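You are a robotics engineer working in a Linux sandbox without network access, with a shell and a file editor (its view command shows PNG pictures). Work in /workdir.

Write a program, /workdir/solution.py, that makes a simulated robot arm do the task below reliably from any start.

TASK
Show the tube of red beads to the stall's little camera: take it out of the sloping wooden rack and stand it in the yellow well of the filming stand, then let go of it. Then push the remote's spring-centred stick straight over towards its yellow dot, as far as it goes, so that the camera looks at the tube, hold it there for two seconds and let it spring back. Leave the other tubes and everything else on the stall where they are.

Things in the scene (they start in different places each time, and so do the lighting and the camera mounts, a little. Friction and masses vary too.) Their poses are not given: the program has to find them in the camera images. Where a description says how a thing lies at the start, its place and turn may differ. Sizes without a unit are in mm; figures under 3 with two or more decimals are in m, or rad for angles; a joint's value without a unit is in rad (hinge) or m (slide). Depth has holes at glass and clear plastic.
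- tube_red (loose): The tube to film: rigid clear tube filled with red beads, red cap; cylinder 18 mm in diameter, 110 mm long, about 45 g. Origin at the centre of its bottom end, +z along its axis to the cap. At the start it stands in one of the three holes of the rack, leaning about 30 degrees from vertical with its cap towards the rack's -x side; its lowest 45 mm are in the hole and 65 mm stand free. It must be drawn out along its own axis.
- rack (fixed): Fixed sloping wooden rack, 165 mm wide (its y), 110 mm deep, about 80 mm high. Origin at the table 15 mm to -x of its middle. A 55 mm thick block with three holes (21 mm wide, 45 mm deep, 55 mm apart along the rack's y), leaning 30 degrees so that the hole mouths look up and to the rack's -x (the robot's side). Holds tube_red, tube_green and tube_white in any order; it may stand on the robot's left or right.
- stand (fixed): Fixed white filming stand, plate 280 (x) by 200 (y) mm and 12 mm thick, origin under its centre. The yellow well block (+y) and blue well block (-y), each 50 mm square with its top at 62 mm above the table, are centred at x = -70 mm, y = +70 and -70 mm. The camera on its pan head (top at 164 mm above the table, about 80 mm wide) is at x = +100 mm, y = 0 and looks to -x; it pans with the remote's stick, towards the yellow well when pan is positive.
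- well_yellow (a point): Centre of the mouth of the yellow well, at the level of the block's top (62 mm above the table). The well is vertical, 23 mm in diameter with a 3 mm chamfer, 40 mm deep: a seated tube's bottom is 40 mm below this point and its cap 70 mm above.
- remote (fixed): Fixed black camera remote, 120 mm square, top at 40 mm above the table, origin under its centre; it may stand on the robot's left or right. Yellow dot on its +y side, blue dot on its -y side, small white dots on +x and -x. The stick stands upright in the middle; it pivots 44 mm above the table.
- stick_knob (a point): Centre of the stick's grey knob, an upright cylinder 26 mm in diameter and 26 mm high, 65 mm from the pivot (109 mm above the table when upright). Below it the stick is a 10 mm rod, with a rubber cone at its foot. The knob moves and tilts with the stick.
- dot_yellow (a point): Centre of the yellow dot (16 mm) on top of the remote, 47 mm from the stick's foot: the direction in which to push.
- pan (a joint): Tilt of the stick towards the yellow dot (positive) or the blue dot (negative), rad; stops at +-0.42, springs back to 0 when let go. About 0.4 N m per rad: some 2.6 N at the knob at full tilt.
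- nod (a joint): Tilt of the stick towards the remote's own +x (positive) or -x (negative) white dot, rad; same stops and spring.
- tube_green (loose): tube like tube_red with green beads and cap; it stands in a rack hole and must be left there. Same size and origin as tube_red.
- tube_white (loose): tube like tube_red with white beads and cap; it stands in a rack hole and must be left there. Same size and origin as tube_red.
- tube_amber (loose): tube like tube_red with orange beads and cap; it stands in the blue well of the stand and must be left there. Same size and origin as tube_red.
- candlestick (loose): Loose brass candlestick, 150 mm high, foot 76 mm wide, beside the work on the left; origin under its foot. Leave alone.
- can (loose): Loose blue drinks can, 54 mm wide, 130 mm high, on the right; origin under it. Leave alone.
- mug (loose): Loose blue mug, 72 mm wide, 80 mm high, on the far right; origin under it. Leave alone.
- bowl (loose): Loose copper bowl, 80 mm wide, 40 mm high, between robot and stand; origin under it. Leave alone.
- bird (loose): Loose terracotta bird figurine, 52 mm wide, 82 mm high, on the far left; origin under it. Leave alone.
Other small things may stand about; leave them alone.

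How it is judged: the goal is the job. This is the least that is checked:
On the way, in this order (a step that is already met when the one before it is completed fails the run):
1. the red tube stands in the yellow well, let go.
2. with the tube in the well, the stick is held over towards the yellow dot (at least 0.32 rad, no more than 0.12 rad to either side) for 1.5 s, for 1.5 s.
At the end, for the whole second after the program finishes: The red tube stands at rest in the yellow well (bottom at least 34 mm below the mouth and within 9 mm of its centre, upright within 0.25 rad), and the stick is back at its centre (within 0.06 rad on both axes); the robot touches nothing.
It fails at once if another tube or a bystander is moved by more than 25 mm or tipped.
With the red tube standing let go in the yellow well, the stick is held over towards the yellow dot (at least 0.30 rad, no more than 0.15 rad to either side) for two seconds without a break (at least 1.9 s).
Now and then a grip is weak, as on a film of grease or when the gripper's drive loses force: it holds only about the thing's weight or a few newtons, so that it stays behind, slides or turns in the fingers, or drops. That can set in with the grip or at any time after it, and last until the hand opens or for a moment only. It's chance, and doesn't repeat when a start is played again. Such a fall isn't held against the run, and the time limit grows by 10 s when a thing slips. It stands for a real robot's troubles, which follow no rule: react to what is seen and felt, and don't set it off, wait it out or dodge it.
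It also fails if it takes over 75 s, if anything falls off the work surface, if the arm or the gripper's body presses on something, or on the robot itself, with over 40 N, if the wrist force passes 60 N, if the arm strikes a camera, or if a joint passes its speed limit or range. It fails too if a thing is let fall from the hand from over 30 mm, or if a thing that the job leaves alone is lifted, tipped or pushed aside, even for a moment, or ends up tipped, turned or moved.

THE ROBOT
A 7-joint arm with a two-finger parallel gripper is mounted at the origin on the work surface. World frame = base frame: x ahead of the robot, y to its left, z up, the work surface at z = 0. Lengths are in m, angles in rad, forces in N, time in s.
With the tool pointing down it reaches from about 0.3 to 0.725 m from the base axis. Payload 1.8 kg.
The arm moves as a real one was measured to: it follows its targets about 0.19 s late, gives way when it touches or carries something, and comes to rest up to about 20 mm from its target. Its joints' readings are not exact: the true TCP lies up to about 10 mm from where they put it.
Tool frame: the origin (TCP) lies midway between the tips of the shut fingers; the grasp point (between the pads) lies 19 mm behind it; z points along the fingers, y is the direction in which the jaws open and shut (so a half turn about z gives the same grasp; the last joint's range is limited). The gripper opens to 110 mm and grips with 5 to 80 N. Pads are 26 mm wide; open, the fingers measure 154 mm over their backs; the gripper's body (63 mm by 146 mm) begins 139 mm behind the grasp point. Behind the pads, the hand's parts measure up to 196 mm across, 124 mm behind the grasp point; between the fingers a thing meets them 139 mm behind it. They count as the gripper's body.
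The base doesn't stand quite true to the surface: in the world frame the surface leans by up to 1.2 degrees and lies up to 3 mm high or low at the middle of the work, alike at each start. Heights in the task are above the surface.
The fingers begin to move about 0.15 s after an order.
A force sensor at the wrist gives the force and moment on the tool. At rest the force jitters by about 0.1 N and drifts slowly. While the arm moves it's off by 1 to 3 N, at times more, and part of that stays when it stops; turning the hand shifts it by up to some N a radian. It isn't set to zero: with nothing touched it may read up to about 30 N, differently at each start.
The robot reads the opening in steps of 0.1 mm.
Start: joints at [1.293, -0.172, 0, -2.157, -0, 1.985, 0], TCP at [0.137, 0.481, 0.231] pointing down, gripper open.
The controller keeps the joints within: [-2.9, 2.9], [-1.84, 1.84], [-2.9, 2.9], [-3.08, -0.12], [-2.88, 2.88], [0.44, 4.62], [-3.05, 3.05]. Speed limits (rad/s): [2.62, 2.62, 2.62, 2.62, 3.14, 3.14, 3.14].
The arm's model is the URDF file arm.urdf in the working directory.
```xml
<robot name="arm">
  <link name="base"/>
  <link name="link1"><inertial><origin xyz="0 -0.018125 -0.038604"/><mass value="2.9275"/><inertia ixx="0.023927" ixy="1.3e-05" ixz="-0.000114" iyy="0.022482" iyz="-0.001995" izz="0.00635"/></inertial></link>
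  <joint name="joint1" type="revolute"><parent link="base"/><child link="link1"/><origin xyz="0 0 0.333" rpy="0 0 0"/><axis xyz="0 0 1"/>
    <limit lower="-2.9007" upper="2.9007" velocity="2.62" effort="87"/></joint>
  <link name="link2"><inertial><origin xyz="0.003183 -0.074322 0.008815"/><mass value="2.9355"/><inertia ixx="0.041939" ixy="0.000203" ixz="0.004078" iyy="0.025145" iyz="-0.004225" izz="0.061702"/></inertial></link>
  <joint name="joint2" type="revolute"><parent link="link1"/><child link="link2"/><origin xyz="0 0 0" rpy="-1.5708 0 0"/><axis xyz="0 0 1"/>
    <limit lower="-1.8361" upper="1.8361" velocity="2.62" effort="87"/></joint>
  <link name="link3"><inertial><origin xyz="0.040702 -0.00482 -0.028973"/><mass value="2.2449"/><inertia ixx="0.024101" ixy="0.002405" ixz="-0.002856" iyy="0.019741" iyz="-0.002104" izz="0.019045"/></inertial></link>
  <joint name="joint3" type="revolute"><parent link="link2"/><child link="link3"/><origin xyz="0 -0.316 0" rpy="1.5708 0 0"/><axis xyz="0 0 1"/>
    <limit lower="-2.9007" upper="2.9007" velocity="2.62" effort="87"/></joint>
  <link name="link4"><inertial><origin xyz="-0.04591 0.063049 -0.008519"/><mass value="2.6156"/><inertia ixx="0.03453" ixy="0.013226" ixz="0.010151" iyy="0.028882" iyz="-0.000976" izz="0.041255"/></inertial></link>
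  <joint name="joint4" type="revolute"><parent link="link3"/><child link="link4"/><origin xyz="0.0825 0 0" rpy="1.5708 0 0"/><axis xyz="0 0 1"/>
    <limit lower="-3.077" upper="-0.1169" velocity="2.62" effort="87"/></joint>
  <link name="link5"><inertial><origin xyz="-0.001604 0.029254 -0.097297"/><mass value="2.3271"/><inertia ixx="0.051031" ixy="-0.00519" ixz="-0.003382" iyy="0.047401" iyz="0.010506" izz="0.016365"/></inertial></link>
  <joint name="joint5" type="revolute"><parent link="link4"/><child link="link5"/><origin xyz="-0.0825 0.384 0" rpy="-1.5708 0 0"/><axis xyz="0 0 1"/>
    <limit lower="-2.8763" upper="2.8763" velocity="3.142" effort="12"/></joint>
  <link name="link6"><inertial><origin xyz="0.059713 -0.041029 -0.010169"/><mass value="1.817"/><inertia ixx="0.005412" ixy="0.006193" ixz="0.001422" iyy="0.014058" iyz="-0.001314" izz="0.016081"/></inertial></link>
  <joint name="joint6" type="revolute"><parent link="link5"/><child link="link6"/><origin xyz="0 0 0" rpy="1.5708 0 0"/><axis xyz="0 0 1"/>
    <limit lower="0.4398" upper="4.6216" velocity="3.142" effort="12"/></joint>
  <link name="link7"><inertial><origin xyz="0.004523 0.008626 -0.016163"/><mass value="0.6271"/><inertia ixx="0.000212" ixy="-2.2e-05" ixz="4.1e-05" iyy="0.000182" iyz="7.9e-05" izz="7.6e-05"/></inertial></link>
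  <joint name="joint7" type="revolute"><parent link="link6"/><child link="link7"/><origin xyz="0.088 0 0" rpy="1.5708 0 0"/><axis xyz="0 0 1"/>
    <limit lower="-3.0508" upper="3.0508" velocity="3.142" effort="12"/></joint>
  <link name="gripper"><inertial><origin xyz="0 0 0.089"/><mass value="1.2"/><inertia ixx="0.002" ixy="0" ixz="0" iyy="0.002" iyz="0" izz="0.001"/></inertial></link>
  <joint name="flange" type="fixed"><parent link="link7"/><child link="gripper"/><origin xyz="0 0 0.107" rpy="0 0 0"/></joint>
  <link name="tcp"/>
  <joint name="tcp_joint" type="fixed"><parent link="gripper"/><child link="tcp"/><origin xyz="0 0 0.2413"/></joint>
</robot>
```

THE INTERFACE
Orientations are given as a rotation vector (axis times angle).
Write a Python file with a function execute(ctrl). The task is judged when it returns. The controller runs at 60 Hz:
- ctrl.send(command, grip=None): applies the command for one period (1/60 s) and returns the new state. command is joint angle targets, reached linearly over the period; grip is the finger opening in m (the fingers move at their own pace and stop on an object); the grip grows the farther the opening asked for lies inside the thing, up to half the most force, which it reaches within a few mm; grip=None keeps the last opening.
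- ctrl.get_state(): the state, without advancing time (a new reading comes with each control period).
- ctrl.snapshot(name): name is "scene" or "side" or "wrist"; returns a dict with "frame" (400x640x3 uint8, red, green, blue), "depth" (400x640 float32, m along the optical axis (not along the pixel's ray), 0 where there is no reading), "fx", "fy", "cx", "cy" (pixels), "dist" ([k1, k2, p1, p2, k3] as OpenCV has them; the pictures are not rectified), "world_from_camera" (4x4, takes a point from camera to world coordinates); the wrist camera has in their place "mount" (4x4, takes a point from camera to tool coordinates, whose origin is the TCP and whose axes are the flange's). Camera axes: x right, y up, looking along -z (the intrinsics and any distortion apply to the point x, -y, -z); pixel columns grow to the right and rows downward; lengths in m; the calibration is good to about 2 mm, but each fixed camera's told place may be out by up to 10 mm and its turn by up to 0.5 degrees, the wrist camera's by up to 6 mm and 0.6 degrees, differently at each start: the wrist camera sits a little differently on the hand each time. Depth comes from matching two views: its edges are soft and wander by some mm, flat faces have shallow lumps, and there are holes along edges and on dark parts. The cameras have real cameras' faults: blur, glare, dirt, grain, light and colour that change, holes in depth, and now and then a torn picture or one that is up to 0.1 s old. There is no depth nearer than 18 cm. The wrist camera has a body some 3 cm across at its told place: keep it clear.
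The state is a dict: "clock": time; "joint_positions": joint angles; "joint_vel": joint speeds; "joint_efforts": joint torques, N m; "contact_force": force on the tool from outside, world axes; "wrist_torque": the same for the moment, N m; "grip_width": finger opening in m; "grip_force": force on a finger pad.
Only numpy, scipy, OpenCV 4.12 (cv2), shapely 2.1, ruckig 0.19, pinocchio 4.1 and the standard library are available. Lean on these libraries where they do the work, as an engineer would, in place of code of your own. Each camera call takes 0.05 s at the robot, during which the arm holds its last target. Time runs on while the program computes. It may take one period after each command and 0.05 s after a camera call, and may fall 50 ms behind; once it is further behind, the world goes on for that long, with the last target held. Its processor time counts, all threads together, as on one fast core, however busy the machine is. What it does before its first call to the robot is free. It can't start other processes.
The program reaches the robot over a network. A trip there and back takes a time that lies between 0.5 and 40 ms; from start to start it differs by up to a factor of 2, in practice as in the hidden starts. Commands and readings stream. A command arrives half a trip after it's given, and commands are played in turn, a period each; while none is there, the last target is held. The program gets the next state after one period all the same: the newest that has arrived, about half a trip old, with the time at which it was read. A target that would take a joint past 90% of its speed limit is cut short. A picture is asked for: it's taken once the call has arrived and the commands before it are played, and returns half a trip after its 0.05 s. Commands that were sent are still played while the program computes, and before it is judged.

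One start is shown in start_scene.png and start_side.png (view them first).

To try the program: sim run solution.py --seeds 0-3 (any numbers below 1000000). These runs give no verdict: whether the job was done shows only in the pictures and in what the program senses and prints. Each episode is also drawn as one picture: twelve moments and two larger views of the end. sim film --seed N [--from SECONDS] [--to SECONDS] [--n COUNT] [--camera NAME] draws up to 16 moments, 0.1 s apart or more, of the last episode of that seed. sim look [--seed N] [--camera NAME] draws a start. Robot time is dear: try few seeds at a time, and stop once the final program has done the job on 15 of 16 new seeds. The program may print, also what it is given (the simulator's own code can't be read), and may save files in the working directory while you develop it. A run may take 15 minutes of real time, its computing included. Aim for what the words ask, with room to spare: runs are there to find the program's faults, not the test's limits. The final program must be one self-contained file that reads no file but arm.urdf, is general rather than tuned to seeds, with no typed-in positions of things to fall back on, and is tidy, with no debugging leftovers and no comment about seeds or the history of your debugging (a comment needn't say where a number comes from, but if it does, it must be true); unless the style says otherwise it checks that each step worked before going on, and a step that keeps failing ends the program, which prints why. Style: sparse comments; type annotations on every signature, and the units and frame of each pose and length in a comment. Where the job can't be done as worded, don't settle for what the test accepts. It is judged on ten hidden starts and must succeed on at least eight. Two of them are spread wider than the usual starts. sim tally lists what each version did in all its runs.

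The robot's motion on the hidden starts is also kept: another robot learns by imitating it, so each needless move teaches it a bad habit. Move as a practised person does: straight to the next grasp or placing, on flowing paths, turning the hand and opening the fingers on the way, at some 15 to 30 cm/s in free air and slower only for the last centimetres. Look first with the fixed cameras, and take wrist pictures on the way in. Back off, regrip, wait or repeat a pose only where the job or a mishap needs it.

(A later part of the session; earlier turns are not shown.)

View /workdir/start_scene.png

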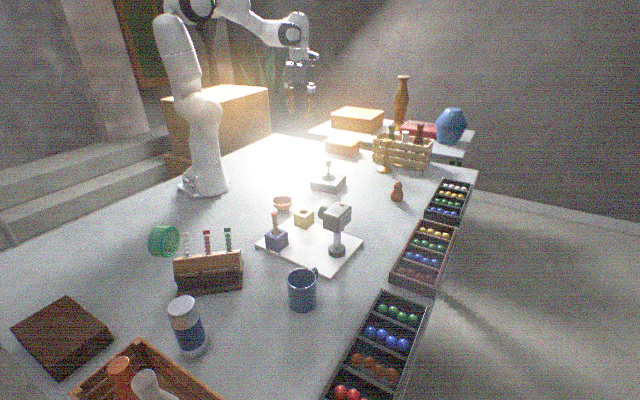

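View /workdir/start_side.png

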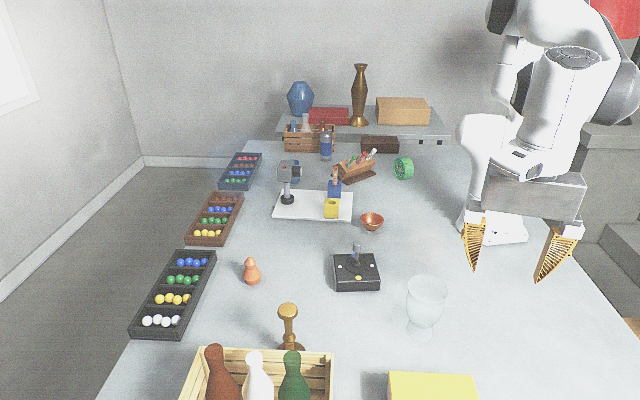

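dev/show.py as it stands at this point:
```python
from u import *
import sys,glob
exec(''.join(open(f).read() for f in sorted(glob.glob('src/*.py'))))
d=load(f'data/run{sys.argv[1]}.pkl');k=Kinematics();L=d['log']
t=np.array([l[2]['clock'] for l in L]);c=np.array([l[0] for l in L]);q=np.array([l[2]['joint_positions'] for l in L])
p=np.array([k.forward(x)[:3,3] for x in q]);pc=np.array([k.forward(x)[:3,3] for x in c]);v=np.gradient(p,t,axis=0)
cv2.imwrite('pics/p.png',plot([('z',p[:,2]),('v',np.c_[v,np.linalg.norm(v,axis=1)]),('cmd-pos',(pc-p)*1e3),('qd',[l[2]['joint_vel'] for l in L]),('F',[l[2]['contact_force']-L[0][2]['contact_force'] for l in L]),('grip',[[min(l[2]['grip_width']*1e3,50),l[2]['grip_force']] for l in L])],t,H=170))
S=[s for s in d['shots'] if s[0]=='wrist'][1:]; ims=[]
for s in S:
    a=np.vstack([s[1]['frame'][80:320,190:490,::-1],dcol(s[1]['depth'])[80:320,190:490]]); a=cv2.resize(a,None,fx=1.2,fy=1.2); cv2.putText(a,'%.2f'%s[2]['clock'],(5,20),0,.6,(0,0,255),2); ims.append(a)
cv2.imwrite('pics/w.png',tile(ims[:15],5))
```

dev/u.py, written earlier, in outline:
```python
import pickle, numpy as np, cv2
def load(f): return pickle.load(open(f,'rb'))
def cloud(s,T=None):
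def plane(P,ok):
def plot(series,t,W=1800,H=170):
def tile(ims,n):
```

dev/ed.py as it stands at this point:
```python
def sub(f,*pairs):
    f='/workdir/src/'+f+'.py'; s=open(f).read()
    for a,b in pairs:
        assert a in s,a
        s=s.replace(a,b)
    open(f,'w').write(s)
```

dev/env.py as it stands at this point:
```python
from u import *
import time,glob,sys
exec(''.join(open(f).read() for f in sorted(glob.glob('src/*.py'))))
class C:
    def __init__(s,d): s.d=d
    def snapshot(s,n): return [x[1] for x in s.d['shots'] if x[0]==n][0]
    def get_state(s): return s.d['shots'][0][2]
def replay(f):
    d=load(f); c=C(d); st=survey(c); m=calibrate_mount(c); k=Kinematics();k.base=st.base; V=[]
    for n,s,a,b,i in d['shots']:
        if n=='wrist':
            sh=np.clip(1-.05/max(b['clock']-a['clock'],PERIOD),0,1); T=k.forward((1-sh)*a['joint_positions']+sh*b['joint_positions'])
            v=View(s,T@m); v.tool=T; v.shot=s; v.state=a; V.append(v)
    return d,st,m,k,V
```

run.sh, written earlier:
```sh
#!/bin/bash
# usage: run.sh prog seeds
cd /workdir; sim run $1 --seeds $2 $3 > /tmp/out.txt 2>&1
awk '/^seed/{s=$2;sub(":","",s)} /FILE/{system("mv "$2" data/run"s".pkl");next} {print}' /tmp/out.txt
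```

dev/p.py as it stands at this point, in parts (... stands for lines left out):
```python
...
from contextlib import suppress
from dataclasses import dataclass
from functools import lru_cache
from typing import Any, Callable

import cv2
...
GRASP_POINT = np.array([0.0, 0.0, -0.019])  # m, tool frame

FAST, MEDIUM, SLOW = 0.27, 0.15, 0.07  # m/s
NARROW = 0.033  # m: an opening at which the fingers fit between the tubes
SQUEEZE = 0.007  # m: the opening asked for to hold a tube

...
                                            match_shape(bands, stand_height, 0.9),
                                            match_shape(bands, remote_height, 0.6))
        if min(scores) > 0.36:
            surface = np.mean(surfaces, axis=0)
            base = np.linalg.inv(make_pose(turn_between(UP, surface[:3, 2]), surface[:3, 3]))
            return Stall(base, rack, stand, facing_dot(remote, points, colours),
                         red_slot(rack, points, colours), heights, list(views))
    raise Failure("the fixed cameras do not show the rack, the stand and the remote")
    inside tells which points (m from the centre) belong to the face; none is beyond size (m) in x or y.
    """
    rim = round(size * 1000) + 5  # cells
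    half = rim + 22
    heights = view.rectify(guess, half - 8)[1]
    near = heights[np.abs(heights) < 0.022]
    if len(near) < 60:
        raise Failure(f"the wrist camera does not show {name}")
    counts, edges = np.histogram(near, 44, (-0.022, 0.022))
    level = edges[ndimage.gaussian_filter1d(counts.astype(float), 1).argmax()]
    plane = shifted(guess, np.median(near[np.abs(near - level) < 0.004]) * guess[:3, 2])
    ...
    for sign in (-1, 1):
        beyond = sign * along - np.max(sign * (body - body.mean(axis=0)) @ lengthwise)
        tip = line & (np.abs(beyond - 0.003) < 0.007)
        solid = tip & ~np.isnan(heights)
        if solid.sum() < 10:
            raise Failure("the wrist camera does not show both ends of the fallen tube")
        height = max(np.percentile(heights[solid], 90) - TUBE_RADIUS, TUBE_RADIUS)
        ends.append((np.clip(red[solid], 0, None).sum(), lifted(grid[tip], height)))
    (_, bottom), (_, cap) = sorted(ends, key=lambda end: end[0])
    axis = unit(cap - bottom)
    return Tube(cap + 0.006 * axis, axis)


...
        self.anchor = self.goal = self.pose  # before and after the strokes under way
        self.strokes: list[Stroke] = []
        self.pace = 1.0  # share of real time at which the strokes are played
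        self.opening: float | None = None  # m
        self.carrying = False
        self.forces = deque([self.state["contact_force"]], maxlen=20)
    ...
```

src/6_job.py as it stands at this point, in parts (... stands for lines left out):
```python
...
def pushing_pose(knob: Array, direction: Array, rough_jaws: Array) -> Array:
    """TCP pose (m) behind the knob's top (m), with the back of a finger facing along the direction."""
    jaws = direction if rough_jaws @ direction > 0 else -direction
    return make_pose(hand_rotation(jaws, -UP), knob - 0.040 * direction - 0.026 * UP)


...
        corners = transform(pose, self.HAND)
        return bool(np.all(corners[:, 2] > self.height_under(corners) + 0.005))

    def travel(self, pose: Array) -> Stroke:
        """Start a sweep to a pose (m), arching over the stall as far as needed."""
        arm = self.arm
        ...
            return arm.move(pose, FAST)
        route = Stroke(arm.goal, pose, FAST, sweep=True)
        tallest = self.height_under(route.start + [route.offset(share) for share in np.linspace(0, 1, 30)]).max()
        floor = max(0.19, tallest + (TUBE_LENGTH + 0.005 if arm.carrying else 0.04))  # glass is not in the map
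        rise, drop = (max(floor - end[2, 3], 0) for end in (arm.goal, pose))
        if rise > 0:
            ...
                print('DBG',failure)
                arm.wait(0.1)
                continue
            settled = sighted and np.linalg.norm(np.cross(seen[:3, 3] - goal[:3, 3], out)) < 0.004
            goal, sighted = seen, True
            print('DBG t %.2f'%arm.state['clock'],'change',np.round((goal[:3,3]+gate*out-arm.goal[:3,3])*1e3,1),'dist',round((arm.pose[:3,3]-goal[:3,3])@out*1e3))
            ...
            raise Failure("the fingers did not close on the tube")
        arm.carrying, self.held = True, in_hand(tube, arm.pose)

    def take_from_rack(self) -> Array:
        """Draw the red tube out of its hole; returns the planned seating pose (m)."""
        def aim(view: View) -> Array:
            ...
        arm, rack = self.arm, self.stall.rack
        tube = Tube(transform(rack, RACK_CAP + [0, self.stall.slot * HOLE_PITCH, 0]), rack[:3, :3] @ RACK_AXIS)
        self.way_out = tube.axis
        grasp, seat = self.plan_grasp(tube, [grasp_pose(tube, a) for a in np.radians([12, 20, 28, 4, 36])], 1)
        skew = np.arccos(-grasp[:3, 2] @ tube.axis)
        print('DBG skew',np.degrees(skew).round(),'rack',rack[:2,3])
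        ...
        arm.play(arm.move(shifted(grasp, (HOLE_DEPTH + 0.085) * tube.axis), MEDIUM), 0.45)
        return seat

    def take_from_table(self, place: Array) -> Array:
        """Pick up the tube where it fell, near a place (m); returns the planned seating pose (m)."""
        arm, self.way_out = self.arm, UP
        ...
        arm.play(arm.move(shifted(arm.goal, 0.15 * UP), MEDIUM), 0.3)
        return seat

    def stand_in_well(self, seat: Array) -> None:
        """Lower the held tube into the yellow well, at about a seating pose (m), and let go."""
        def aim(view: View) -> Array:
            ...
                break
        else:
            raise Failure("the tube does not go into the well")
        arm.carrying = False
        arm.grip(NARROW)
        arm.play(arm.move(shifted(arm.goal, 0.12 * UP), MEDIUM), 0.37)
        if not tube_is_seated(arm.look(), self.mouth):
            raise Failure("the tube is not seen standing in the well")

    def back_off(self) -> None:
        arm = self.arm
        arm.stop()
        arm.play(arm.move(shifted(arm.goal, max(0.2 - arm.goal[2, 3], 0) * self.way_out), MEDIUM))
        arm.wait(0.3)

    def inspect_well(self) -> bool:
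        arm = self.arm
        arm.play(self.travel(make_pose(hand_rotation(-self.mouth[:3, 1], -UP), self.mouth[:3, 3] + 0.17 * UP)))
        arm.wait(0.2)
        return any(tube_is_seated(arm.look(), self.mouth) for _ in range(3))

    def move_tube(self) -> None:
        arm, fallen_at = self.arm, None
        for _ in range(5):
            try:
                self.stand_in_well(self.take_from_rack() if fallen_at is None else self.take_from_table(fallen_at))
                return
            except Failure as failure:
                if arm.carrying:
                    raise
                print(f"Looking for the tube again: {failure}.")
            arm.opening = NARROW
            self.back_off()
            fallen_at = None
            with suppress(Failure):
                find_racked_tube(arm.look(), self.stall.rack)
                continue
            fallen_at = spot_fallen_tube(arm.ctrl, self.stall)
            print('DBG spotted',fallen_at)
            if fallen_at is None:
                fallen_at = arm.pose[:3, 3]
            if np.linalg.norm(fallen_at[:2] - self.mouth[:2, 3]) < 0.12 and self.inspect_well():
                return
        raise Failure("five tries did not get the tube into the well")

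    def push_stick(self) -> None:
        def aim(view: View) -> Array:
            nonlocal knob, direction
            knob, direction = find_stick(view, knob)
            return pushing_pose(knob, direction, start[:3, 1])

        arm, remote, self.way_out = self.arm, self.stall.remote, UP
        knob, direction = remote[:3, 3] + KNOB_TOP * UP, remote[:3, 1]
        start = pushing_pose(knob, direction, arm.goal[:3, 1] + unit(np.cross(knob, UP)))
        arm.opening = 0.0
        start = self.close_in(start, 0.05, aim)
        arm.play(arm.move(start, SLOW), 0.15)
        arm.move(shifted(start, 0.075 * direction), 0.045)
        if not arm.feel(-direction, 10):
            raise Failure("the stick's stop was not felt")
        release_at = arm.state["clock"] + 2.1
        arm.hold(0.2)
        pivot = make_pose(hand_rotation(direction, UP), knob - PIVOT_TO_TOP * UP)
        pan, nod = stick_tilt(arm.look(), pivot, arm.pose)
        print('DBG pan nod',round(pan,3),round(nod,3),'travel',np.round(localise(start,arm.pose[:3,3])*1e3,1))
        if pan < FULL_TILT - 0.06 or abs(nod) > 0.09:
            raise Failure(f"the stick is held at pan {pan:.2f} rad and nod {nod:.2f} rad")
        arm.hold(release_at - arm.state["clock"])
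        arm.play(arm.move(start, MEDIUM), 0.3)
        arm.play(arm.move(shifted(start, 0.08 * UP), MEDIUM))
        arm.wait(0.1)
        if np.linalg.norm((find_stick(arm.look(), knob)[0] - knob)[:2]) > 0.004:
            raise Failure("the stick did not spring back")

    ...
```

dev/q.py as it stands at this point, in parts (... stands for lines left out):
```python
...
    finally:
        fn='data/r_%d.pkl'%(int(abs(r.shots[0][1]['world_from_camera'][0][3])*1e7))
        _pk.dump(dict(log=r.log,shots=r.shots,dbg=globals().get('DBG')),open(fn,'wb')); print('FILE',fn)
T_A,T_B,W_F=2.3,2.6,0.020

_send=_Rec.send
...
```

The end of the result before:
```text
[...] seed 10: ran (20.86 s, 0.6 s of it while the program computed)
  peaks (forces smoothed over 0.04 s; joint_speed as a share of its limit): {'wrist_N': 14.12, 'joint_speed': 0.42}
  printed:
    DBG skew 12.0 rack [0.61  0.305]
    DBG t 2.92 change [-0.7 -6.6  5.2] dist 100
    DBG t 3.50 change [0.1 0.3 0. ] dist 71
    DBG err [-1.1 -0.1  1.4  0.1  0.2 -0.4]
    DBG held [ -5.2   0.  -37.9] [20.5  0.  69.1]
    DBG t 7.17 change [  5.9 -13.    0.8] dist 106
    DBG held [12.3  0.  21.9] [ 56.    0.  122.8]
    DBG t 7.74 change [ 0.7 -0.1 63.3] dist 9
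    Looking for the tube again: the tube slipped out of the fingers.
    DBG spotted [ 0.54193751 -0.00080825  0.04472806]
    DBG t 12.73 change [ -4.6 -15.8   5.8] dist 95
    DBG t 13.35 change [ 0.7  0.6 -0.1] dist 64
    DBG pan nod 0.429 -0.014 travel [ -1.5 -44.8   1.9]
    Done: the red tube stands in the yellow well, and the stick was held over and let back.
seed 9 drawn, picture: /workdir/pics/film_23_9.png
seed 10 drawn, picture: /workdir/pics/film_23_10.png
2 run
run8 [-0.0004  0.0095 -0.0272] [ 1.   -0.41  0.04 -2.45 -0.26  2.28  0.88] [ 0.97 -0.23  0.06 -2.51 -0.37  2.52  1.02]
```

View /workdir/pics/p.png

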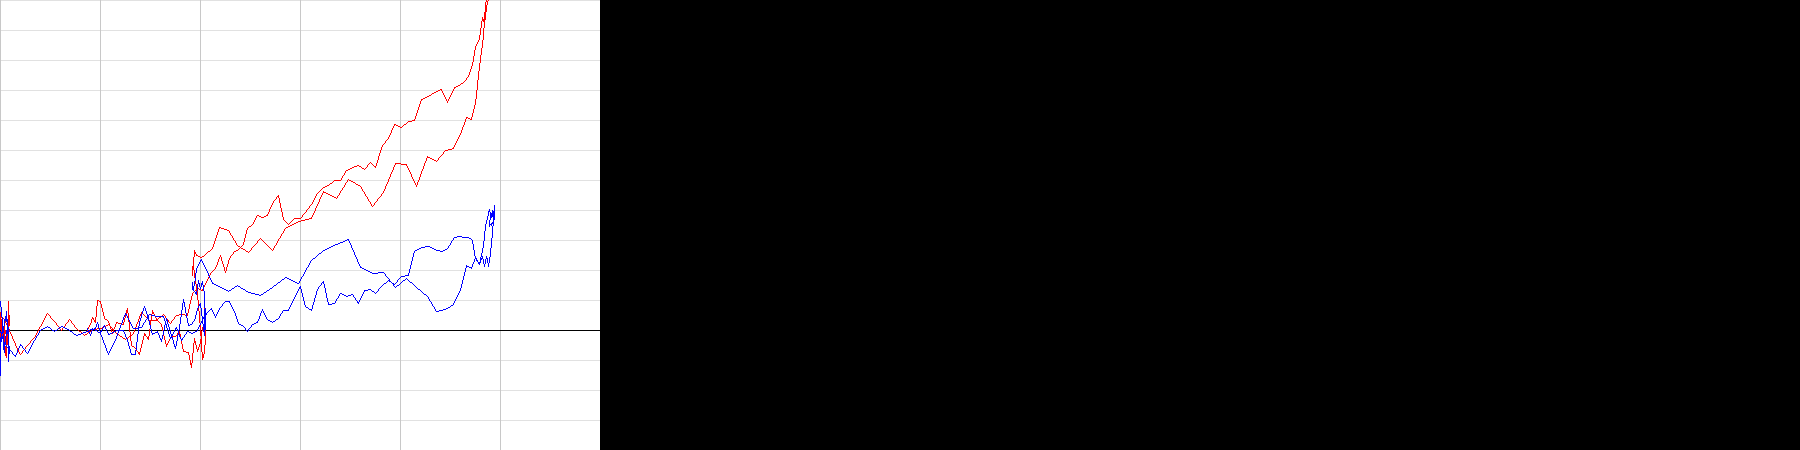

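```bash
cd /workdir; cp data/run9.pkl data/d9.pkl; python3 dev/show.py 8; cat > dev/t10.py <<'E'
from u import *
import sys
d=load(f'data/{sys.argv[1]}.pkl');S=d['shots'];w=[s for s in S if s[0]=='wrist'][int(sys.argv[2])][1]
a=load('data/a1.pkl')['shots']
cv2.imwrite('pics/w.png',tile([w['frame'][...,::-1],dcol(w['depth'])]+[[s for s in X if s[0]==n][-1][1]['frame'][...,::-1] for X in (S,a) for n in('scene','side')],2))
E
python3 dev/t10.py d9 4
```

View /workdir/pics/w.png

View /workdir/pics/p.png

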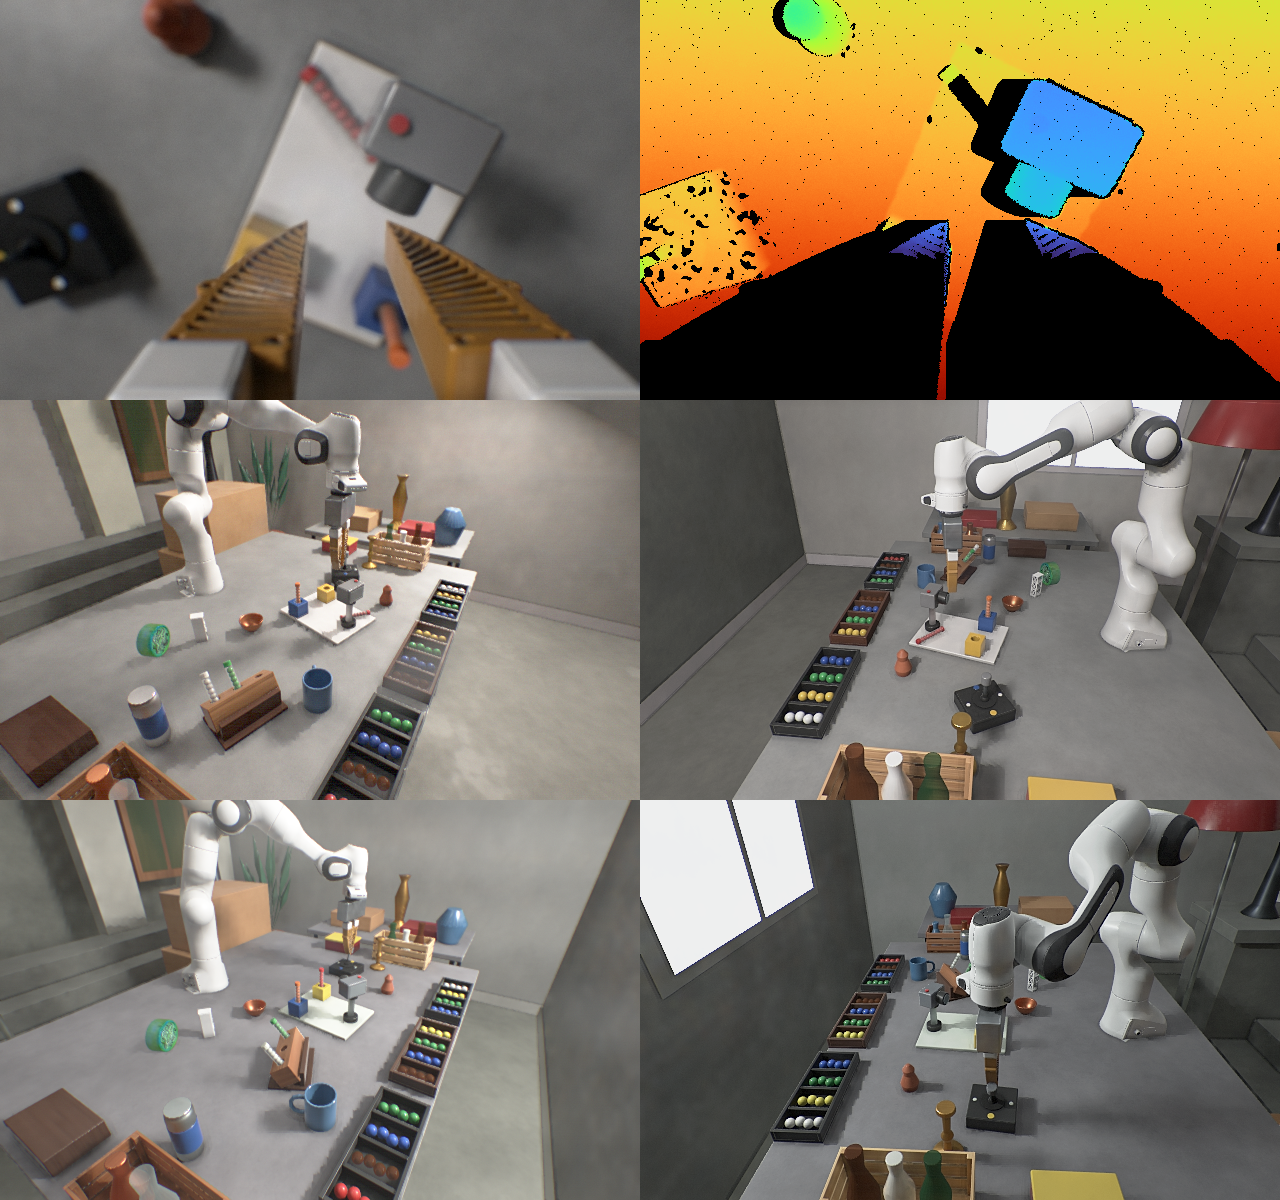

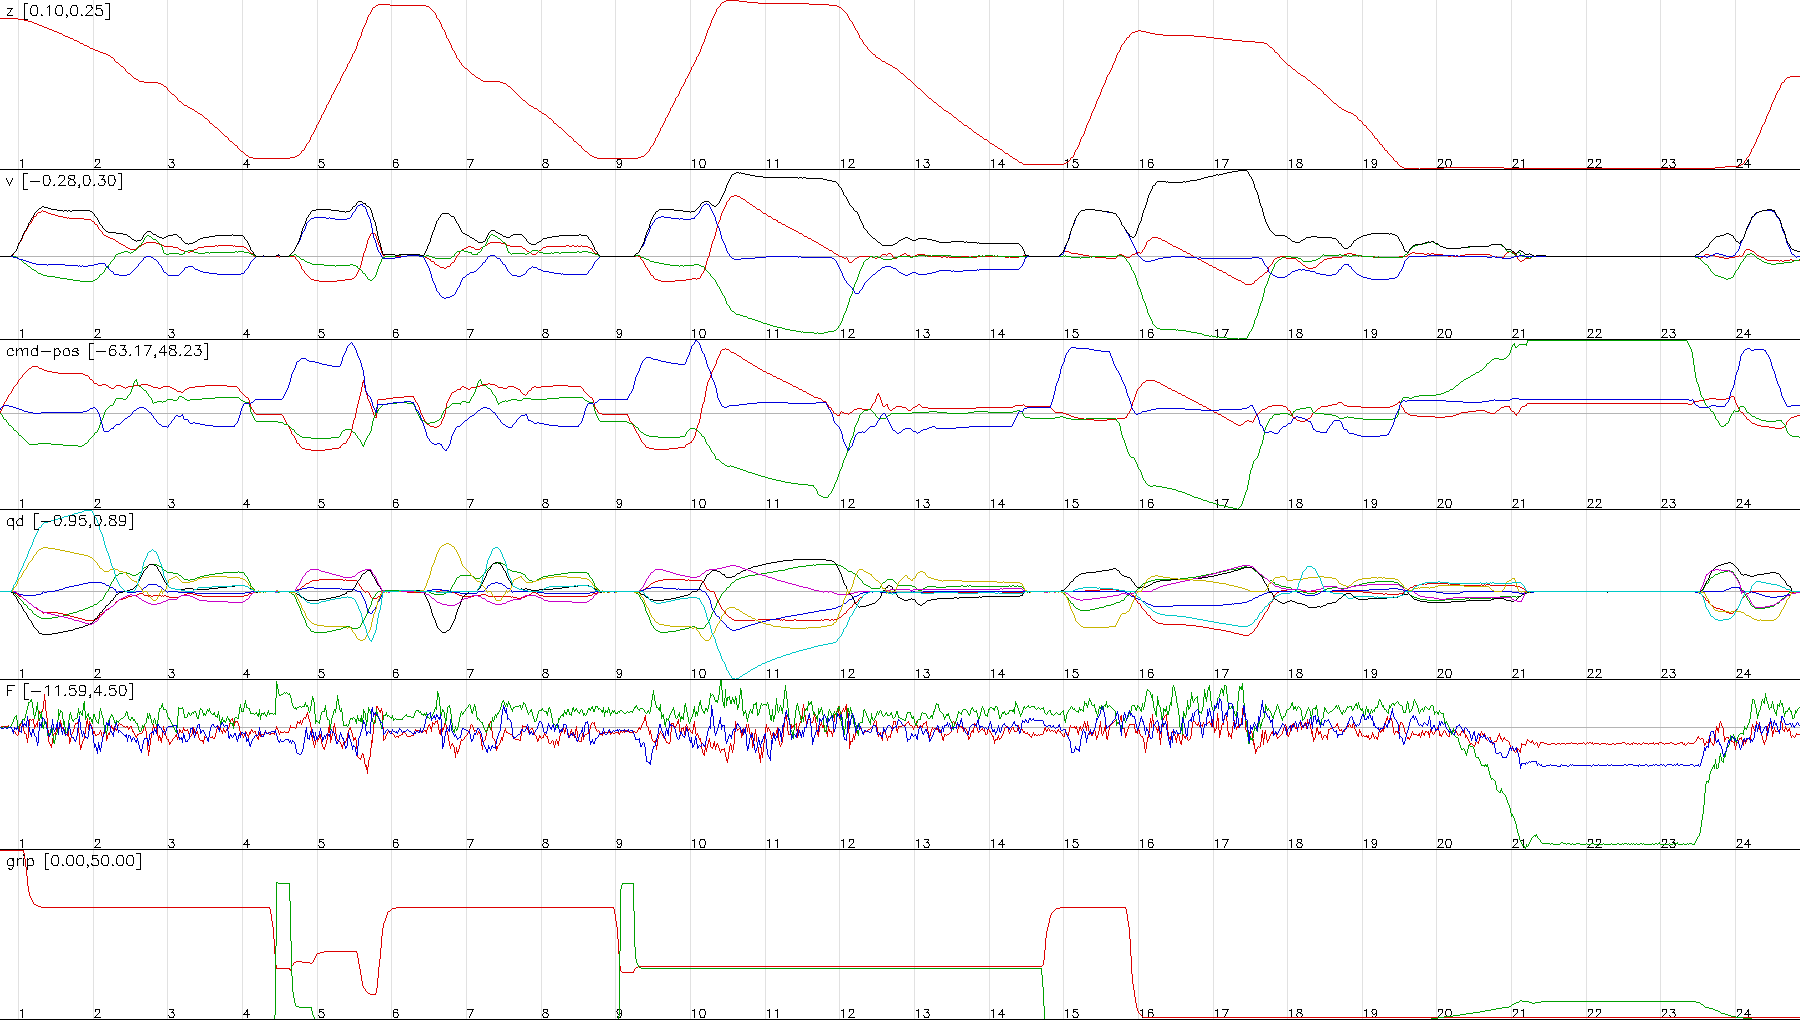

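```bash
cd /workdir/dev; python3 - <<'E'
from ed import sub
sub('3_survey',('''            surface = np.mean(surfaces, axis=0)
            base = np.linalg.inv(make_pose(turn_between(UP, surface[:3, 2]), surface[:3, 3]))
''','''            level = turn_between(np.mean(surfaces, axis=0)[:3, 2], UP)
            base = make_pose(level, -level[2] @ stand[:3, 3] * UP)  # mid-work, the surface is at the base's z = 0
'''))
sub('4_wrist',("half = rim + 22","half = rim + 26"),("half - 8)","half - 12)"),("np.abs(heights) < 0.022","np.abs(heights) < 0.027"),("44, (-0.022, 0.022)","54, (-0.027, 0.027)"),
('''        solid = tip & ~np.isnan(heights)
        if solid.sum() < 10:
            raise Failure("the wrist camera does not show both ends of the fallen tube")
        height = max(np.percentile(heights[solid], 90) - TUBE_RADIUS, TUBE_RADIUS)
        ends.append((np.clip(red[solid], 0, None).sum(), lifted(grid[tip], height)))
    (_, bottom), (_, cap) = sorted(ends, key=lambda end: end[0])
    axis = unit(cap - bottom)
''','''        solid = tip & (heights < 0.11) & (red > 0.03)
        height = np.percentile(heights[solid], 80) - TUBE_RADIUS if solid.sum() > 8 else np.nan
        ends.append((red[solid].sum(), grid[tip], height))
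    (_, bottom_cells, bottom_height), (cap_red, cap_cells, cap_height) = sorted(ends, key=lambda end: end[0])
    if cap_red < 8:
        raise Failure("the wrist camera does not show the fallen tube's cap")
    cap, bottom = lifted(cap_cells, cap_height), lifted(bottom_cells, bottom_height)
    if not (abs(cap_height - bottom_height) > 0.009 and np.linalg.norm(cap - bottom) < TUBE_LENGTH + 0.005):
        bottom = lifted(bottom_cells, cap_height)
    axis = unit(cap - bottom)
'''))
s=open('/workdir/src/6_job.py').read()
a=s.index('    def take_from_table');b=s.index('    def stand_in_well')
s=s[:a]+'''    def watch_fallen_tube(self, place: Array) -> Tube:
        """Look down on a place (m) until the tube near it lies still."""
        arm, outward = self.arm, unit(place * [1, 1, 0])
        lookout = np.clip(place @ outward - 0.09, 0.3, 0.62) * outward + 0.2 * UP
        arm.opening = WIDE
        arm.play(self.travel(make_pose(hand_rotation(np.cross(outward, UP), -UP), lookout)))
        last = None
        for _ in range(10):
            arm.wait(0.3)
            tube = self.observe(lambda view: find_fallen_tube(view, place))
            print('DBG fallen',tube,place)
            if last is not None and np.linalg.norm(tube.top - last.top) < 0.002:
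                return tube
            last, place = tube, tube.point(TUBE_LENGTH / 2)
        raise Failure("the fallen tube is still rolling")

    def touch_down(self, pose: Array) -> None:
        """Come down to a pose (m), or to just above the surface if the fingertips meet it first."""
        arm = self.arm
        arm.play(self.travel(shifted(pose, (CRUISE - pose[2, 3]) * UP)), 0.3)
        arm.play(arm.move(shifted(pose, 0.045 * UP), MEDIUM), 0.15)
        arm.move(pose, 0.035)
        if arm.feel(UP, 4):
            print('DBG touched',arm.pose[2,3]-pose[2,3])
            if arm.pose[2, 3] - pose[2, 3] > 0.035:
                raise Failure("the fingers met something above the table")
            arm.play(arm.move(shifted(arm.pose, 0.0015 * UP), SLOW))

    def lay_in_the_open(self, tube: Tube) -> Array:
        """Move a lying tube by its middle to a free place (m, returned), its cap turned to the robot."""
        arm, middle = self.arm, tube.point(TUBE_LENGTH / 2)
        cells = np.moveaxis(np.indices(MAP_SHAPE), 0, -1) * MAP_CELL + MAP_CORNER
        room = ndimage.distance_transform_edt(np.abs(ndimage.percentile_filter(self.stall.heights, 70, 5)) < 0.008)
        merit = np.minimum(room * MAP_CELL, 0.09) - 0.03 * np.linalg.norm(cells - middle[:2], axis=2)
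        merit[np.abs(np.linalg.norm(cells, axis=2) - 0.48) > 0.07] = -1
        place = np.append(cells.reshape(-1, 2)[merit.argmax()], 0)
        for side, yaw in product((1, -1), (0, 0.8, -0.8, 1.5, -1.5)):
            grasp, lay = (make_pose(hand_rotation(side * unit(np.cross(UP, axis)), -UP), centre + GRASP_POINT[2] * UP)
                          for axis, centre in ((tube.axis, middle), (pin.exp3(yaw * UP) @ -place, place + 0.006 * UP)))
            route = [shifted(grasp, CRUISE * UP), grasp, shifted(lay, CRUISE * UP), lay]
            if self.hand_is_clear(grasp) and arm.kinematics.follow(arm.wanted, route, 0.02) is not None:
                break
        else:
            raise Failure("the fallen tube lies where the hand cannot get at it")
        self.touch_down(grasp)
        self.close_on(tube)
        arm.play(arm.move(route[0], MEDIUM), 0.3)
        self.touch_down(lay)
        self.let_go(WIDE)
        arm.play(arm.move(route[2], MEDIUM), 0.3)
        return place

    def take_from_table(self, place: Array) -> Array:
        """Pick up the tube that fell near a place (m); returns the planned seating pose (m)."""
        def plan() -> tuple[Array, Array]:
            skews = np.maximum(np.radians([50, 62]) - np.arcsin(tube.axis[2]), 0.2)
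            return self.plan_grasp(tube, [grasp_pose(tube, skew) for skew in skews], 8)

        arm, self.way_out = self.arm, UP
        tube = self.watch_fallen_tube(place)
        try:
            grasp, seat = plan()
        except Failure:
            tube = self.watch_fallen_tube(self.lay_in_the_open(tube))
            grasp, seat = plan()
        self.touch_down(grasp)
        self.close_on(tube)
        arm.play(arm.move(shifted(arm.goal, CRUISE * UP), MEDIUM), 0.3)
        return seat

'''+s[b:]
a=s.index('    def back_off');b=s.index('    def push_stick')
s=s[:a]+'''    def back_off(self) -> None:
        arm = self.arm
        arm.stop()
        arm.play(arm.move(shifted(arm.goal, max(0.2 - arm.goal[2, 3], 0) * self.way_out), MEDIUM))
        arm.wait(0.3)

    def found_in_well(self, place: Array) -> bool:
        """Whether a tube that was lost or seen near a place (m) stands in the well after all."""
        arm = self.arm
        if np.linalg.norm(place[:2] - self.mouth[:2, 3]) > 0.15:
            return False
        arm.play(self.travel(make_pose(hand_rotation(-self.mouth[:3, 1], -UP),
                                       transform(self.mouth, np.array([-0.04, 0, 0.15])))))
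        arm.wait(0.2)
        return any(tube_is_seated(arm.look(), self.mouth) for _ in range(3))

    def move_tube(self) -> None:
        arm = self.arm
        fallen_at = None  # m; None while the tube is thought to be in the rack
        for _ in range(5):
            try:
                self.stand_in_well(self.take_from_rack() if fallen_at is None else self.take_from_table(fallen_at))
                return
            except Failure as failure:
                if arm.carrying:
                    raise
                print(f"Looking for the tube again: {failure}.")
            arm.opening = max(arm.opening, NARROW)
            self.back_off()
            view, came_from_rack, fallen_at = arm.look(), fallen_at is None, None
            if tube_is_seated(view, self.mouth):
                return
            with suppress(Failure):
                find_racked_tube(view, self.stall.rack)
                continue
            fallen_at = spot_fallen_tube(arm.ctrl, self.stall)
            print('DBG spotted',fallen_at)
            if fallen_at is None and came_from_rack:
                fallen_at = arm.pose[:3, 3]
            if fallen_at is not None and self.found_in_well(fallen_at):
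                return
        raise Failure("five tries did not get the tube into the well")

'''+s[b:]
open('/workdir/src/6_job.py','w').write(s)
sub('6_job',('''    def take_from_rack''','''    def let_go(self, opening: float) -> None:
        self.arm.carrying = False
        if self.arm.grip(opening) < 2 * TUBE_RADIUS + 0.005:
            raise Failure("the fingers did not open")

    def take_from_rack'''),('''        arm.carrying = False
        arm.grip(NARROW)
''','''        self.let_go(NARROW)
'''),('''    def travel(''','''    def observe(self, find: Callable[[View], Found]) -> Found:
        """What find makes of the first of a few wrist pictures that shows it."""
        for _ in range(3):
            with suppress(Failure):
                return find(self.arm.look())
        return find(self.arm.look())

    def travel('''),("max(0.19, tallest + (TUBE_LENGTH + 0.005 if arm.carrying else 0.04))  # glass is not in the map","max(CRUISE, tallest + (TUBE_LENGTH + 0.005 if arm.carrying else 0.04))"),
("[12, 20, 28, 4, 36]","[22, 16, 28, 10, 4, 34]"),("out)) < 0.004","out)) < 0.003"),
('''        pan, nod = stick_tilt(arm.look(), pivot, arm.pose)
''','''        nod, pan, _ = (localise(pivot, arm.pose[:3, 3]) + [0, PUSH_REACH, 0]) / PIVOT_TO_TOP
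        print('DBG felt',round(pan,3),round(nod,3))
        with suppress(Failure):
            pan, nod = self.observe(lambda view: stick_tilt(view, pivot, arm.pose))
'''),("arm.move(start, MEDIUM), 0.3)","arm.move(start, MEDIUM), 0.2)"),("0.075 * direction","0.09 * direction"),
('''        if np.linalg.norm((find_stick(arm.look(), knob)[0] - knob)[:2]) > 0.004:''','''        at_rest = self.observe(lambda view: find_disc(view, knob, UP, KNOB_RADIUS, "the stick's knob"))[0]
        print('DBG rest',np.round((at_rest-knob)*1e3,1))
        if np.linalg.norm((at_rest - knob)[:2]) > 0.004:'''),("knob - 0.040 * direction","knob - (PUSH_REACH + 0.013) * direction"))
sub('1_head',("from typing import Any, Callable","from itertools import product\nfrom typing import Any, Callable, TypeVar"),("UP = np","Found = TypeVar(\"Found\")\nUP = np"),
("NARROW = 0.033  # m: an opening at which the fingers fit between the tubes","CRUISE = 0.19  # m: the least height for crossing the stall, as glass does not show in depth\nNARROW, WIDE = 0.033, 0.046  # m: openings that fit between the racked tubes, and round a lying one"),
("\nFAST,","PUSH_REACH = 0.027  # m from the TCP to the knob's axis when a shut finger's back first touches it\n\nFAST,"))
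sub('5_arm',("self.opening: float | None = None  # m",'self.opening = min(self.state["grip_width"], 0.11)  # m'))
E
cd ..; cat > dev/t11.py <<'E'
from env import *
d,st,m,k,V=replay('data/d9.pkl')
for v in V[4:9]:
    try: print(find_fallen_tube(v,np.array([.643,.094,0])))
    except Failure as e: print(e)
for s in range(2,11):
    g=np.array([l[2]['grip_force'] for l in load(f'data/run{s}.pkl')['log'] if l[1]==.007 and .012<l[2]['grip_width']<.018]); print(s,np.percentile(g,[1,5,50]))
E
python3 dev/t11.py; cat src/*.py dev/rec.py > dev/p.py; (cat dev/p.py; echo "T_A,T_B,W_F=2.3,2.6,0.020"; cat dev/inj.py) > dev/q.py; dev/run.sh dev/q.py 9;  (cat dev/p.py; echo "T_A,T_B,W_F=1.6,1.9,0.020"; cat dev/inj.py) > dev/q.py; dev/run.sh dev/q.py 11-13
```

```text
Tube(top=array([0.6776, 0.1274, 0.0306]), axis=array([0.6595, 0.7517, 0.    ]))
Tube(top=array([0.6779, 0.1273, 0.0304]), axis=array([0.6681, 0.7441, 0.    ]))
Tube(top=array([0.6782, 0.1268, 0.0307]), axis=array([0.6781, 0.735 , 0.    ]))
Tube(top=array([0.6782, 0.1274, 0.0303]), axis=array([0.6685, 0.7437, 0.    ]))
Tube(top=array([0.6776, 0.1276, 0.0306]), axis=array([0.6601, 0.7512, 0.    ]))
2 [39.9894 39.9897 39.9904]
3 [ 6.1666 39.9933 39.9999]
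4 [39.9933 39.9934 39.9935]
5 [39.9649 39.9652 39.9667]
6 [39.998  39.9981 39.9983]
7 [39.9246 39.9309 39.9315]
8 [ 2.953  14.9118 14.9118]
9 [ 7.2981 39.9893 39.9894]
10 [ 6.8207 39.9899 39.9903]
seed 9: ran (27.95 s, 0.49 s of it while the program computed)
  peaks (forces smoothed over 0.04 s; joint_speed as a share of its limit): {'wrist_N': 12.74, 'joint_speed': 0.19}
  printed:
    DBG skew 22.0 rack [ 0.57  -0.385]
    DBG t 4.99 change [ -1.1 -11.8  11.4] dist 98
    DBG t 5.59 change [0.4 0.4 0.2] dist 70
    DBG err [-0.8  0.5  1.8  0.8 -1.  -0.7]
    Looking for the tube again: the tube slipped out of the fingers.
    DBG skew 22.0 rack [ 0.57  -0.385]
    DBG t 9.38 change [ -1.1 -13.4  11.8] dist 98
    DBG t 10.00 change [ 0.5  0.3 -0.1] dist 69
    DBG err [-0.7  0.5  1.9  0.7 -1.  -0.4]
    DBG held [ -8.9   0.  -37. ] [35.6  0.  63.6]
    DBG t 14.68 change [ 9.4 -9.2  2.8] dist 104
    DBG held [ -8.6   0.  -37. ] [35.3  0.  63.9]
    DBG t 15.25 change [-0.5  0.4 -0.3] dist 73
    DBG touch False [-0.2 -0.7 -0.8 -1.6  0.6  0.4]
    DBG t 19.60 change [  3.1 -10.3   5.8] dist 95
    DBG t 20.24 change [-0.   0.1 -0.2] dist 60
    DBG felt 0.496 0.014
    DBG pan nod 0.449 -0.025 travel [  1.  -51.7   1. ]
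    DBG rest [-0.5  0.5  0. ]
    Done: the red tube stands in the yellow well, and the stick was held over and let back.
seed 9 drawn, picture: /workdir/pics/film_24_9.png
1 run
seed 11: stopped at 30.22 s: the program stopped with an error, or used up its computing time (30.22 s, 0.53 s of it while the program computed)
  peaks (forces smoothed over 0.04 s; joint_speed as a share of its limit): {'wrist_N': 3.81, 'joint_speed': 0.35}
  printed:
    Traceback (most recent call last):
      File "/workdir/dev/q.py", line 1075, in execute
    OSError: [Errno 27] File too large
    DBG skew 22.0 rack [0.435 0.295]
    DBG t 3.52 change [-4.6 -2.5  3.7] dist 100
    DBG t 3.98 change [-0.6  0.1 -0.4] dist 79
    DBG err [-0.5 -0.2  0.5 -0.4  0.1 -0.3]
    Looking for the tube again: the tube slipped out of the fingers.
    DBG spotted [ 0.44741565  0.05610545 -0.00078221]
    DBG fallen Tube(top=array([0.38841326, 0.03285974, 0.01183022]), axis=array([-0.9780444 ,  0.20839663,  0.        ])) [ 0.44741565  0.05610545 -0.00078221]
    DBG fallen Tube(top=array([0.38825709, 0.03347705, 0.01655982]), axis=array([-0.97799699,  0.208619  ,  0.        ])) [0.4422057  0.02139793 0.01183022]
    DBG fallen Tube(top=array([0.38865726, 0.03280584, 0.01116504]), axis=array([-0.9774786 ,  0.21103458,  0.        ])) [0.44204692 0.022003   0.01655982]
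    DBG fallen Tube(top=array([0.3885403 , 0.0335645 , 0.02061952]), axis=array([-0.97883062,  0.20467199,  0.        ])) [0.44241858 0.02119894 0.01116504]
    DBG fallen Tube(top=array([0.38814031, 0.03334535, 0.01623307]), axis=array([-0.97853643,  0.20607392,  0.        ])) [0.44237598 0.02230754 0.02061952]
    DBG fallen Tube(top=array([0.38812999, 0.03328878, 0.0133701 ]), axis=array([-0.97735817,  0.21159163,  0.        ])) [0.44195981 0.02201129 0.01623307]
    DBG fallen Tube(top=array([0.38867903, 0.032813  , 0.01211739]), axis=array([-0.97771724,  0.20992618,  0.        ])) [0.44188469 0.02165124 0.0133701 ]
    Looking for the tube again: the fallen tube lies where the hand cannot get at it.
    DBG spotted [ 4.44056026e-01  1.99371549e-02 -1.50744350e-04]
    DBG fallen Tube(top=array([0.38969914, 0.03233427, 0.02279031]), axis=array([-0.97315248,  0.20691562,  0.10079774])) [ 4.44056026e-01  1.99371549e-02 -1.50744350e-04]
    DBG fallen Tube(top=array([0.38856623, 0.03252587, 0.01312341]), axis=array([-0.97833313,  0.20703692,  0.        ])) [0.44322252 0.02095391 0.01724644]
    DBG fallen Tube(top=array([0.38991389, 0.03258716, 0.02674938]), axis=array([-0.96876072,  0.20643918,  0.13742461])) [0.44237455 0.02113884 0.01312341]
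    DBG fallen Tube(top=array([0.38929957, 0.03223196, 0.01717183]), axis=array([-0.97920052,  0.20289488,  0.        ])) [0.44319573 0.021233   0.01919103]
    DBG fallen Tube(top=array([0.38947832, 0.03247061, 0.02255895]), axis=array([-0.97350911,  0.20665093,  0.09785403])) [0.4431556  0.02107274 0.01717183]
    DBG fallen Tube(top=array([0.38889458, 0.03227926, 0.01162669]), axis=array([-0.97884997,  0.20457943,  0.        ])) [0.44302132 0.02110481 0.01717698]
    DBG fallen Tube(top=array([0.3889303 , 0.0325124 , 0.01562115]), axis=array([-0.97831299,  0.20713208,  0.        ])) [0.44273133 0.02102739 0.01162669]
    DBG fallen Tube(top=array([0.38869884, 0.03249463, 0.01661321]), axis=array([-0.97861817,  0.20568538,  0.        ])) [0.44273752 0.02112014 0.01562115]
    Looking for the tube again: the fallen tube lies where the hand cannot get at it.
    DBG spotted [ 4.40723637e-01  2.02179474e-02 -1.09764486e-04]
    DBG fallen Tube(top=array([0.38909327, 0.03227153, 0.01768411]), axis=array([-0.97857105,  0.20590944,  0.        ])) [ 4.40723637e-01  2.02179474e-02 -1.09764486e-04]
    DBG fallen Tube(top=array([0.38879697, 0.03236371, 0.01384031]), axis=array([-0.97830836,  0.20715393,  0.        ])) [0.44291468 0.02094651 0.01768411]
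    DBG fallen Tube(top=array([0.38889823, 0.03249277, 0.01963142]), axis=array([-0.97869758,  0.20530721,  0.        ])) [0.44260393 0.02097024 0.01384031]
    DBG fallen Tube(top=array([0.38874422, 0.03244454, 0.01335028]), axis=array([-0.97846931,  0.20639239,  0.        ])) [0.44272659 0.02120088 0.01963142]
    DBG fallen Tube(top=array([0.38880182, 0.0322546 , 0.0117451 ]), axis=array([-0.97849924,  0.20625042,  0.        ])) [0.44256003 0.02109296 0.01335028]
    Looking for the tube again: the fallen tube lies where the hand cannot get at it.
    DBG spotted [ 4.42393754e-01  2.01052112e-02 -1.01424870e-04]
    DBG fallen Tube(top=array([0.3887322 , 0.03242502, 0.01485006]), axis=array([-0.97819433,  0.20769173,  0.        ])) [ 4.42393754e-01  2.01052112e-02 -1.01424870e-04]
    DBG fallen Tube(top=array([0.38868668, 0.03231974, 0.01402321]), axis=array([-0.97851801,  0.20616136,  0.        ])) [0.44253289 0.02100197 0.01485006]
    Looking for the tube again: the fallen tube lies where the hand cannot get at it.
    DBG spotted [ 4.40723637e-01  2.02179474e-02 -1.09764486e-04]
    Gave up: five tries did not get the tube into the well.
seed 12: stopped at 25.21 s: the program stopped with an error, or used up its computing time (25.21 s, 0.58 s of it while the program computed)
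  peaks (forces smoothed over 0.04 s; joint_speed as a share of its limit): {'wrist_N': 3.08, 'joint_speed': 0.45}
  printed:
    Traceback (most recent call last):
      File "/workdir/dev/q.py", line 1075, in execute
    OSError: [Errno 27] File too large
    DBG skew 22.0 rack [ 0.555 -0.24 ]
    DBG t 4.37 change [-7.8 -5.5  6. ] dist 99
    DBG t 4.89 change [0.2 0.8 0.3] dist 75
    DBG err [-1.   0.4  1.5  1.5 -0.7 -1.2]
    Looking for the tube again: the tube slipped out of the fingers.
    DBG spotted [0.62043731 0.09627909 0.01158634]
    DBG fallen Tube(top=array([0.63815524, 0.13143447, 0.02848125]), axis=array([0.91838894, 0.39567884, 0.        ])) [0.62043731 0.09627909 0.01158634]
    DBG fallen Tube(top=array([0.63800758, 0.13157064, 0.02847102]), axis=array([0.91784604, 0.39693658, 0.        ])) [0.58764385 0.10967213 0.02848125]
    Looking for the tube again: the fallen tube lies where the hand cannot get at it.
    DBG spotted [0.61532927 0.12154489 0.01228595]
    DBG fallen Tube(top=array([0.63794178, 0.13141737, 0.02821714]), axis=array([0.91887329, 0.39455276, 0.        ])) [0.61532927 0.12154489 0.01228595]
    DBG fallen Tube(top=array([0.63747916, 0.13145656, 0.02819264]), axis=array([0.91732741, 0.39813367, 0.        ])) [0.58740374 0.10971696 0.02821714]
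    Looking for the tube again: the fallen tube lies where the hand cannot get at it.
    DBG spotted [0.61532927 0.12125689 0.0122352 ]
    DBG fallen Tube(top=array([0.63793268, 0.13146691, 0.02824482]), axis=array([0.91834456, 0.39578185, 0.        ])) [0.61532927 0.12125689 0.0122352 ]
    DBG fallen Tube(top=array([0.63770975, 0.13166831, 0.02790908]), axis=array([0.91694525, 0.39901304, 0.        ])) [0.58742373 0.10969891 0.02824482]
    Looking for the tube again: the fallen tube lies where the hand cannot get at it.
    DBG spotted [0.61532927 0.12154489 0.01228595]
    DBG fallen Tube(top=array([0.63802977, 0.13153369, 0.02817312]), axis=array([0.91874241, 0.39485741, 0.        ])) [0.61532927 0.12154489 0.01228595]
    DBG fallen Tube(top=array([0.63777691, 0.13161657, 0.02841362]), axis=array([0.91723905, 0.3983372 , 0.        ])) [0.58749894 0.10981653 0.02817312]
    Looking for the tube again: the fallen tube lies where the hand cannot get at it.
    DBG spotted [0.61485219 0.12188202 0.0122352 ]
    Gave up: five tries did not get the tube into the well.
seed 13: stopped at 27.34 s: the program stopped with an error, or used up its computing time (27.34 s, 0.53 s of it while the program computed)
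  peaks (forces smoothed over 0.04 s; joint_speed as a share of its limit): {'wrist_N': 3.52, 'joint_speed': 0.52}
  printed:
    Traceback (most recent call last):
      File "/workdir/dev/q.py", line 1075, in execute
    OSError: [Errno 27] File too large
    DBG skew 22.0 rack [ 0.5   -0.375]
    DBG t 4.92 change [ 3.2 -5.9  3.3] dist 106
    DBG t 5.43 change [ 0.4  0.1 -0.3] dist 75
    DBG err [-0.9 -0.   1.1  1.6 -1.4 -1.7]
    Looking for the tube again: the tube slipped out of the fingers.
    DBG spotted [ 0.455621   -0.07153687 -0.00076402]
    DBG fallen Tube(top=array([ 0.46087999, -0.02109982,  0.01190548]), axis=array([-0.13431446,  0.99093876,  0.        ])) [ 0.455621   -0.07153687 -0.00076402]
    DBG fallen Tube(top=array([ 0.46119666, -0.02089819,  0.0115014 ]), axis=array([-0.12796766,  0.99177834,  0.        ])) [ 0.46826729 -0.07560145  0.01190548]
    Looking for the tube again: the fallen tube lies where the hand cannot get at it.
    DBG spotted [ 4.57985714e-01 -6.61485762e-02 -2.83857390e-04]
    DBG fallen Tube(top=array([ 0.46106214, -0.02071384,  0.01203572]), axis=array([-0.13168597,  0.99129148,  0.        ])) [ 4.57985714e-01 -6.61485762e-02 -2.83857390e-04]
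    DBG fallen Tube(top=array([ 0.4609168 , -0.02082846,  0.01175989]), axis=array([-0.13529597,  0.99080523,  0.        ])) [ 0.46830487 -0.07523487  0.01203572]
    Looking for the tube again: the fallen tube lies where the hand cannot get at it.
    DBG spotted [ 4.57916529e-01 -6.61485762e-02 -3.08295390e-04]
    DBG fallen Tube(top=array([ 0.46083511, -0.02025846,  0.0123378 ]), axis=array([-0.13310809,  0.99110153,  0.        ])) [ 4.57916529e-01 -6.61485762e-02 -3.08295390e-04]
    DBG fallen Tube(top=array([ 0.46106457, -0.0207    ,  0.01177673]), axis=array([-0.13011818,  0.99149849,  0.        ])) [ 0.46815606 -0.07476904  0.0123378 ]
    Looking for the tube again: the fallen tube lies where the hand cannot get at it.
    DBG spotted [ 4.57783338e-01 -6.63859799e-02 -3.18405938e-04]
    DBG fallen Tube(top=array([ 0.4609212 , -0.02089598,  0.01183288]), axis=array([-0.13404529,  0.99097521,  0.        ])) [ 4.57783338e-01 -6.63859799e-02 -3.18405938e-04]
    DBG fallen Tube(top=array([ 0.46107345, -0.02071142,  0.01209608]), axis=array([-0.13027917,  0.99147735,  0.        ])) [ 0.46829369 -0.07539961  0.01183288]
    Looking for the tube again: the fallen tube lies where the hand cannot get at it.
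    DBG spotted [ 4.57951121e-01 -6.63859799e-02 -2.96076390e-04]
    Gave up: five tries did not get the tube into the well.
seed 11 drawn, picture: /workdir/pics/film_27_11.png
seed 12 drawn, picture: /workdir/pics/film_27_12.png
seed 13 drawn, picture: /workdir/pics/film_27_13.png
3 run
sh: -c: line 1: syntax error near unexpected token `('
sh: -c: line 1: `mv print('FILE',fn) data/run11.pkl'
sh: -c: line 1: syntax error near unexpected token `('
sh: -c: line 1: `mv print('FILE',fn) data/run12.pkl'
sh: -c: line 1: syntax error near unexpected token `('
sh: -c: line 1: `mv print('FILE',fn) data/run13.pkl'
```

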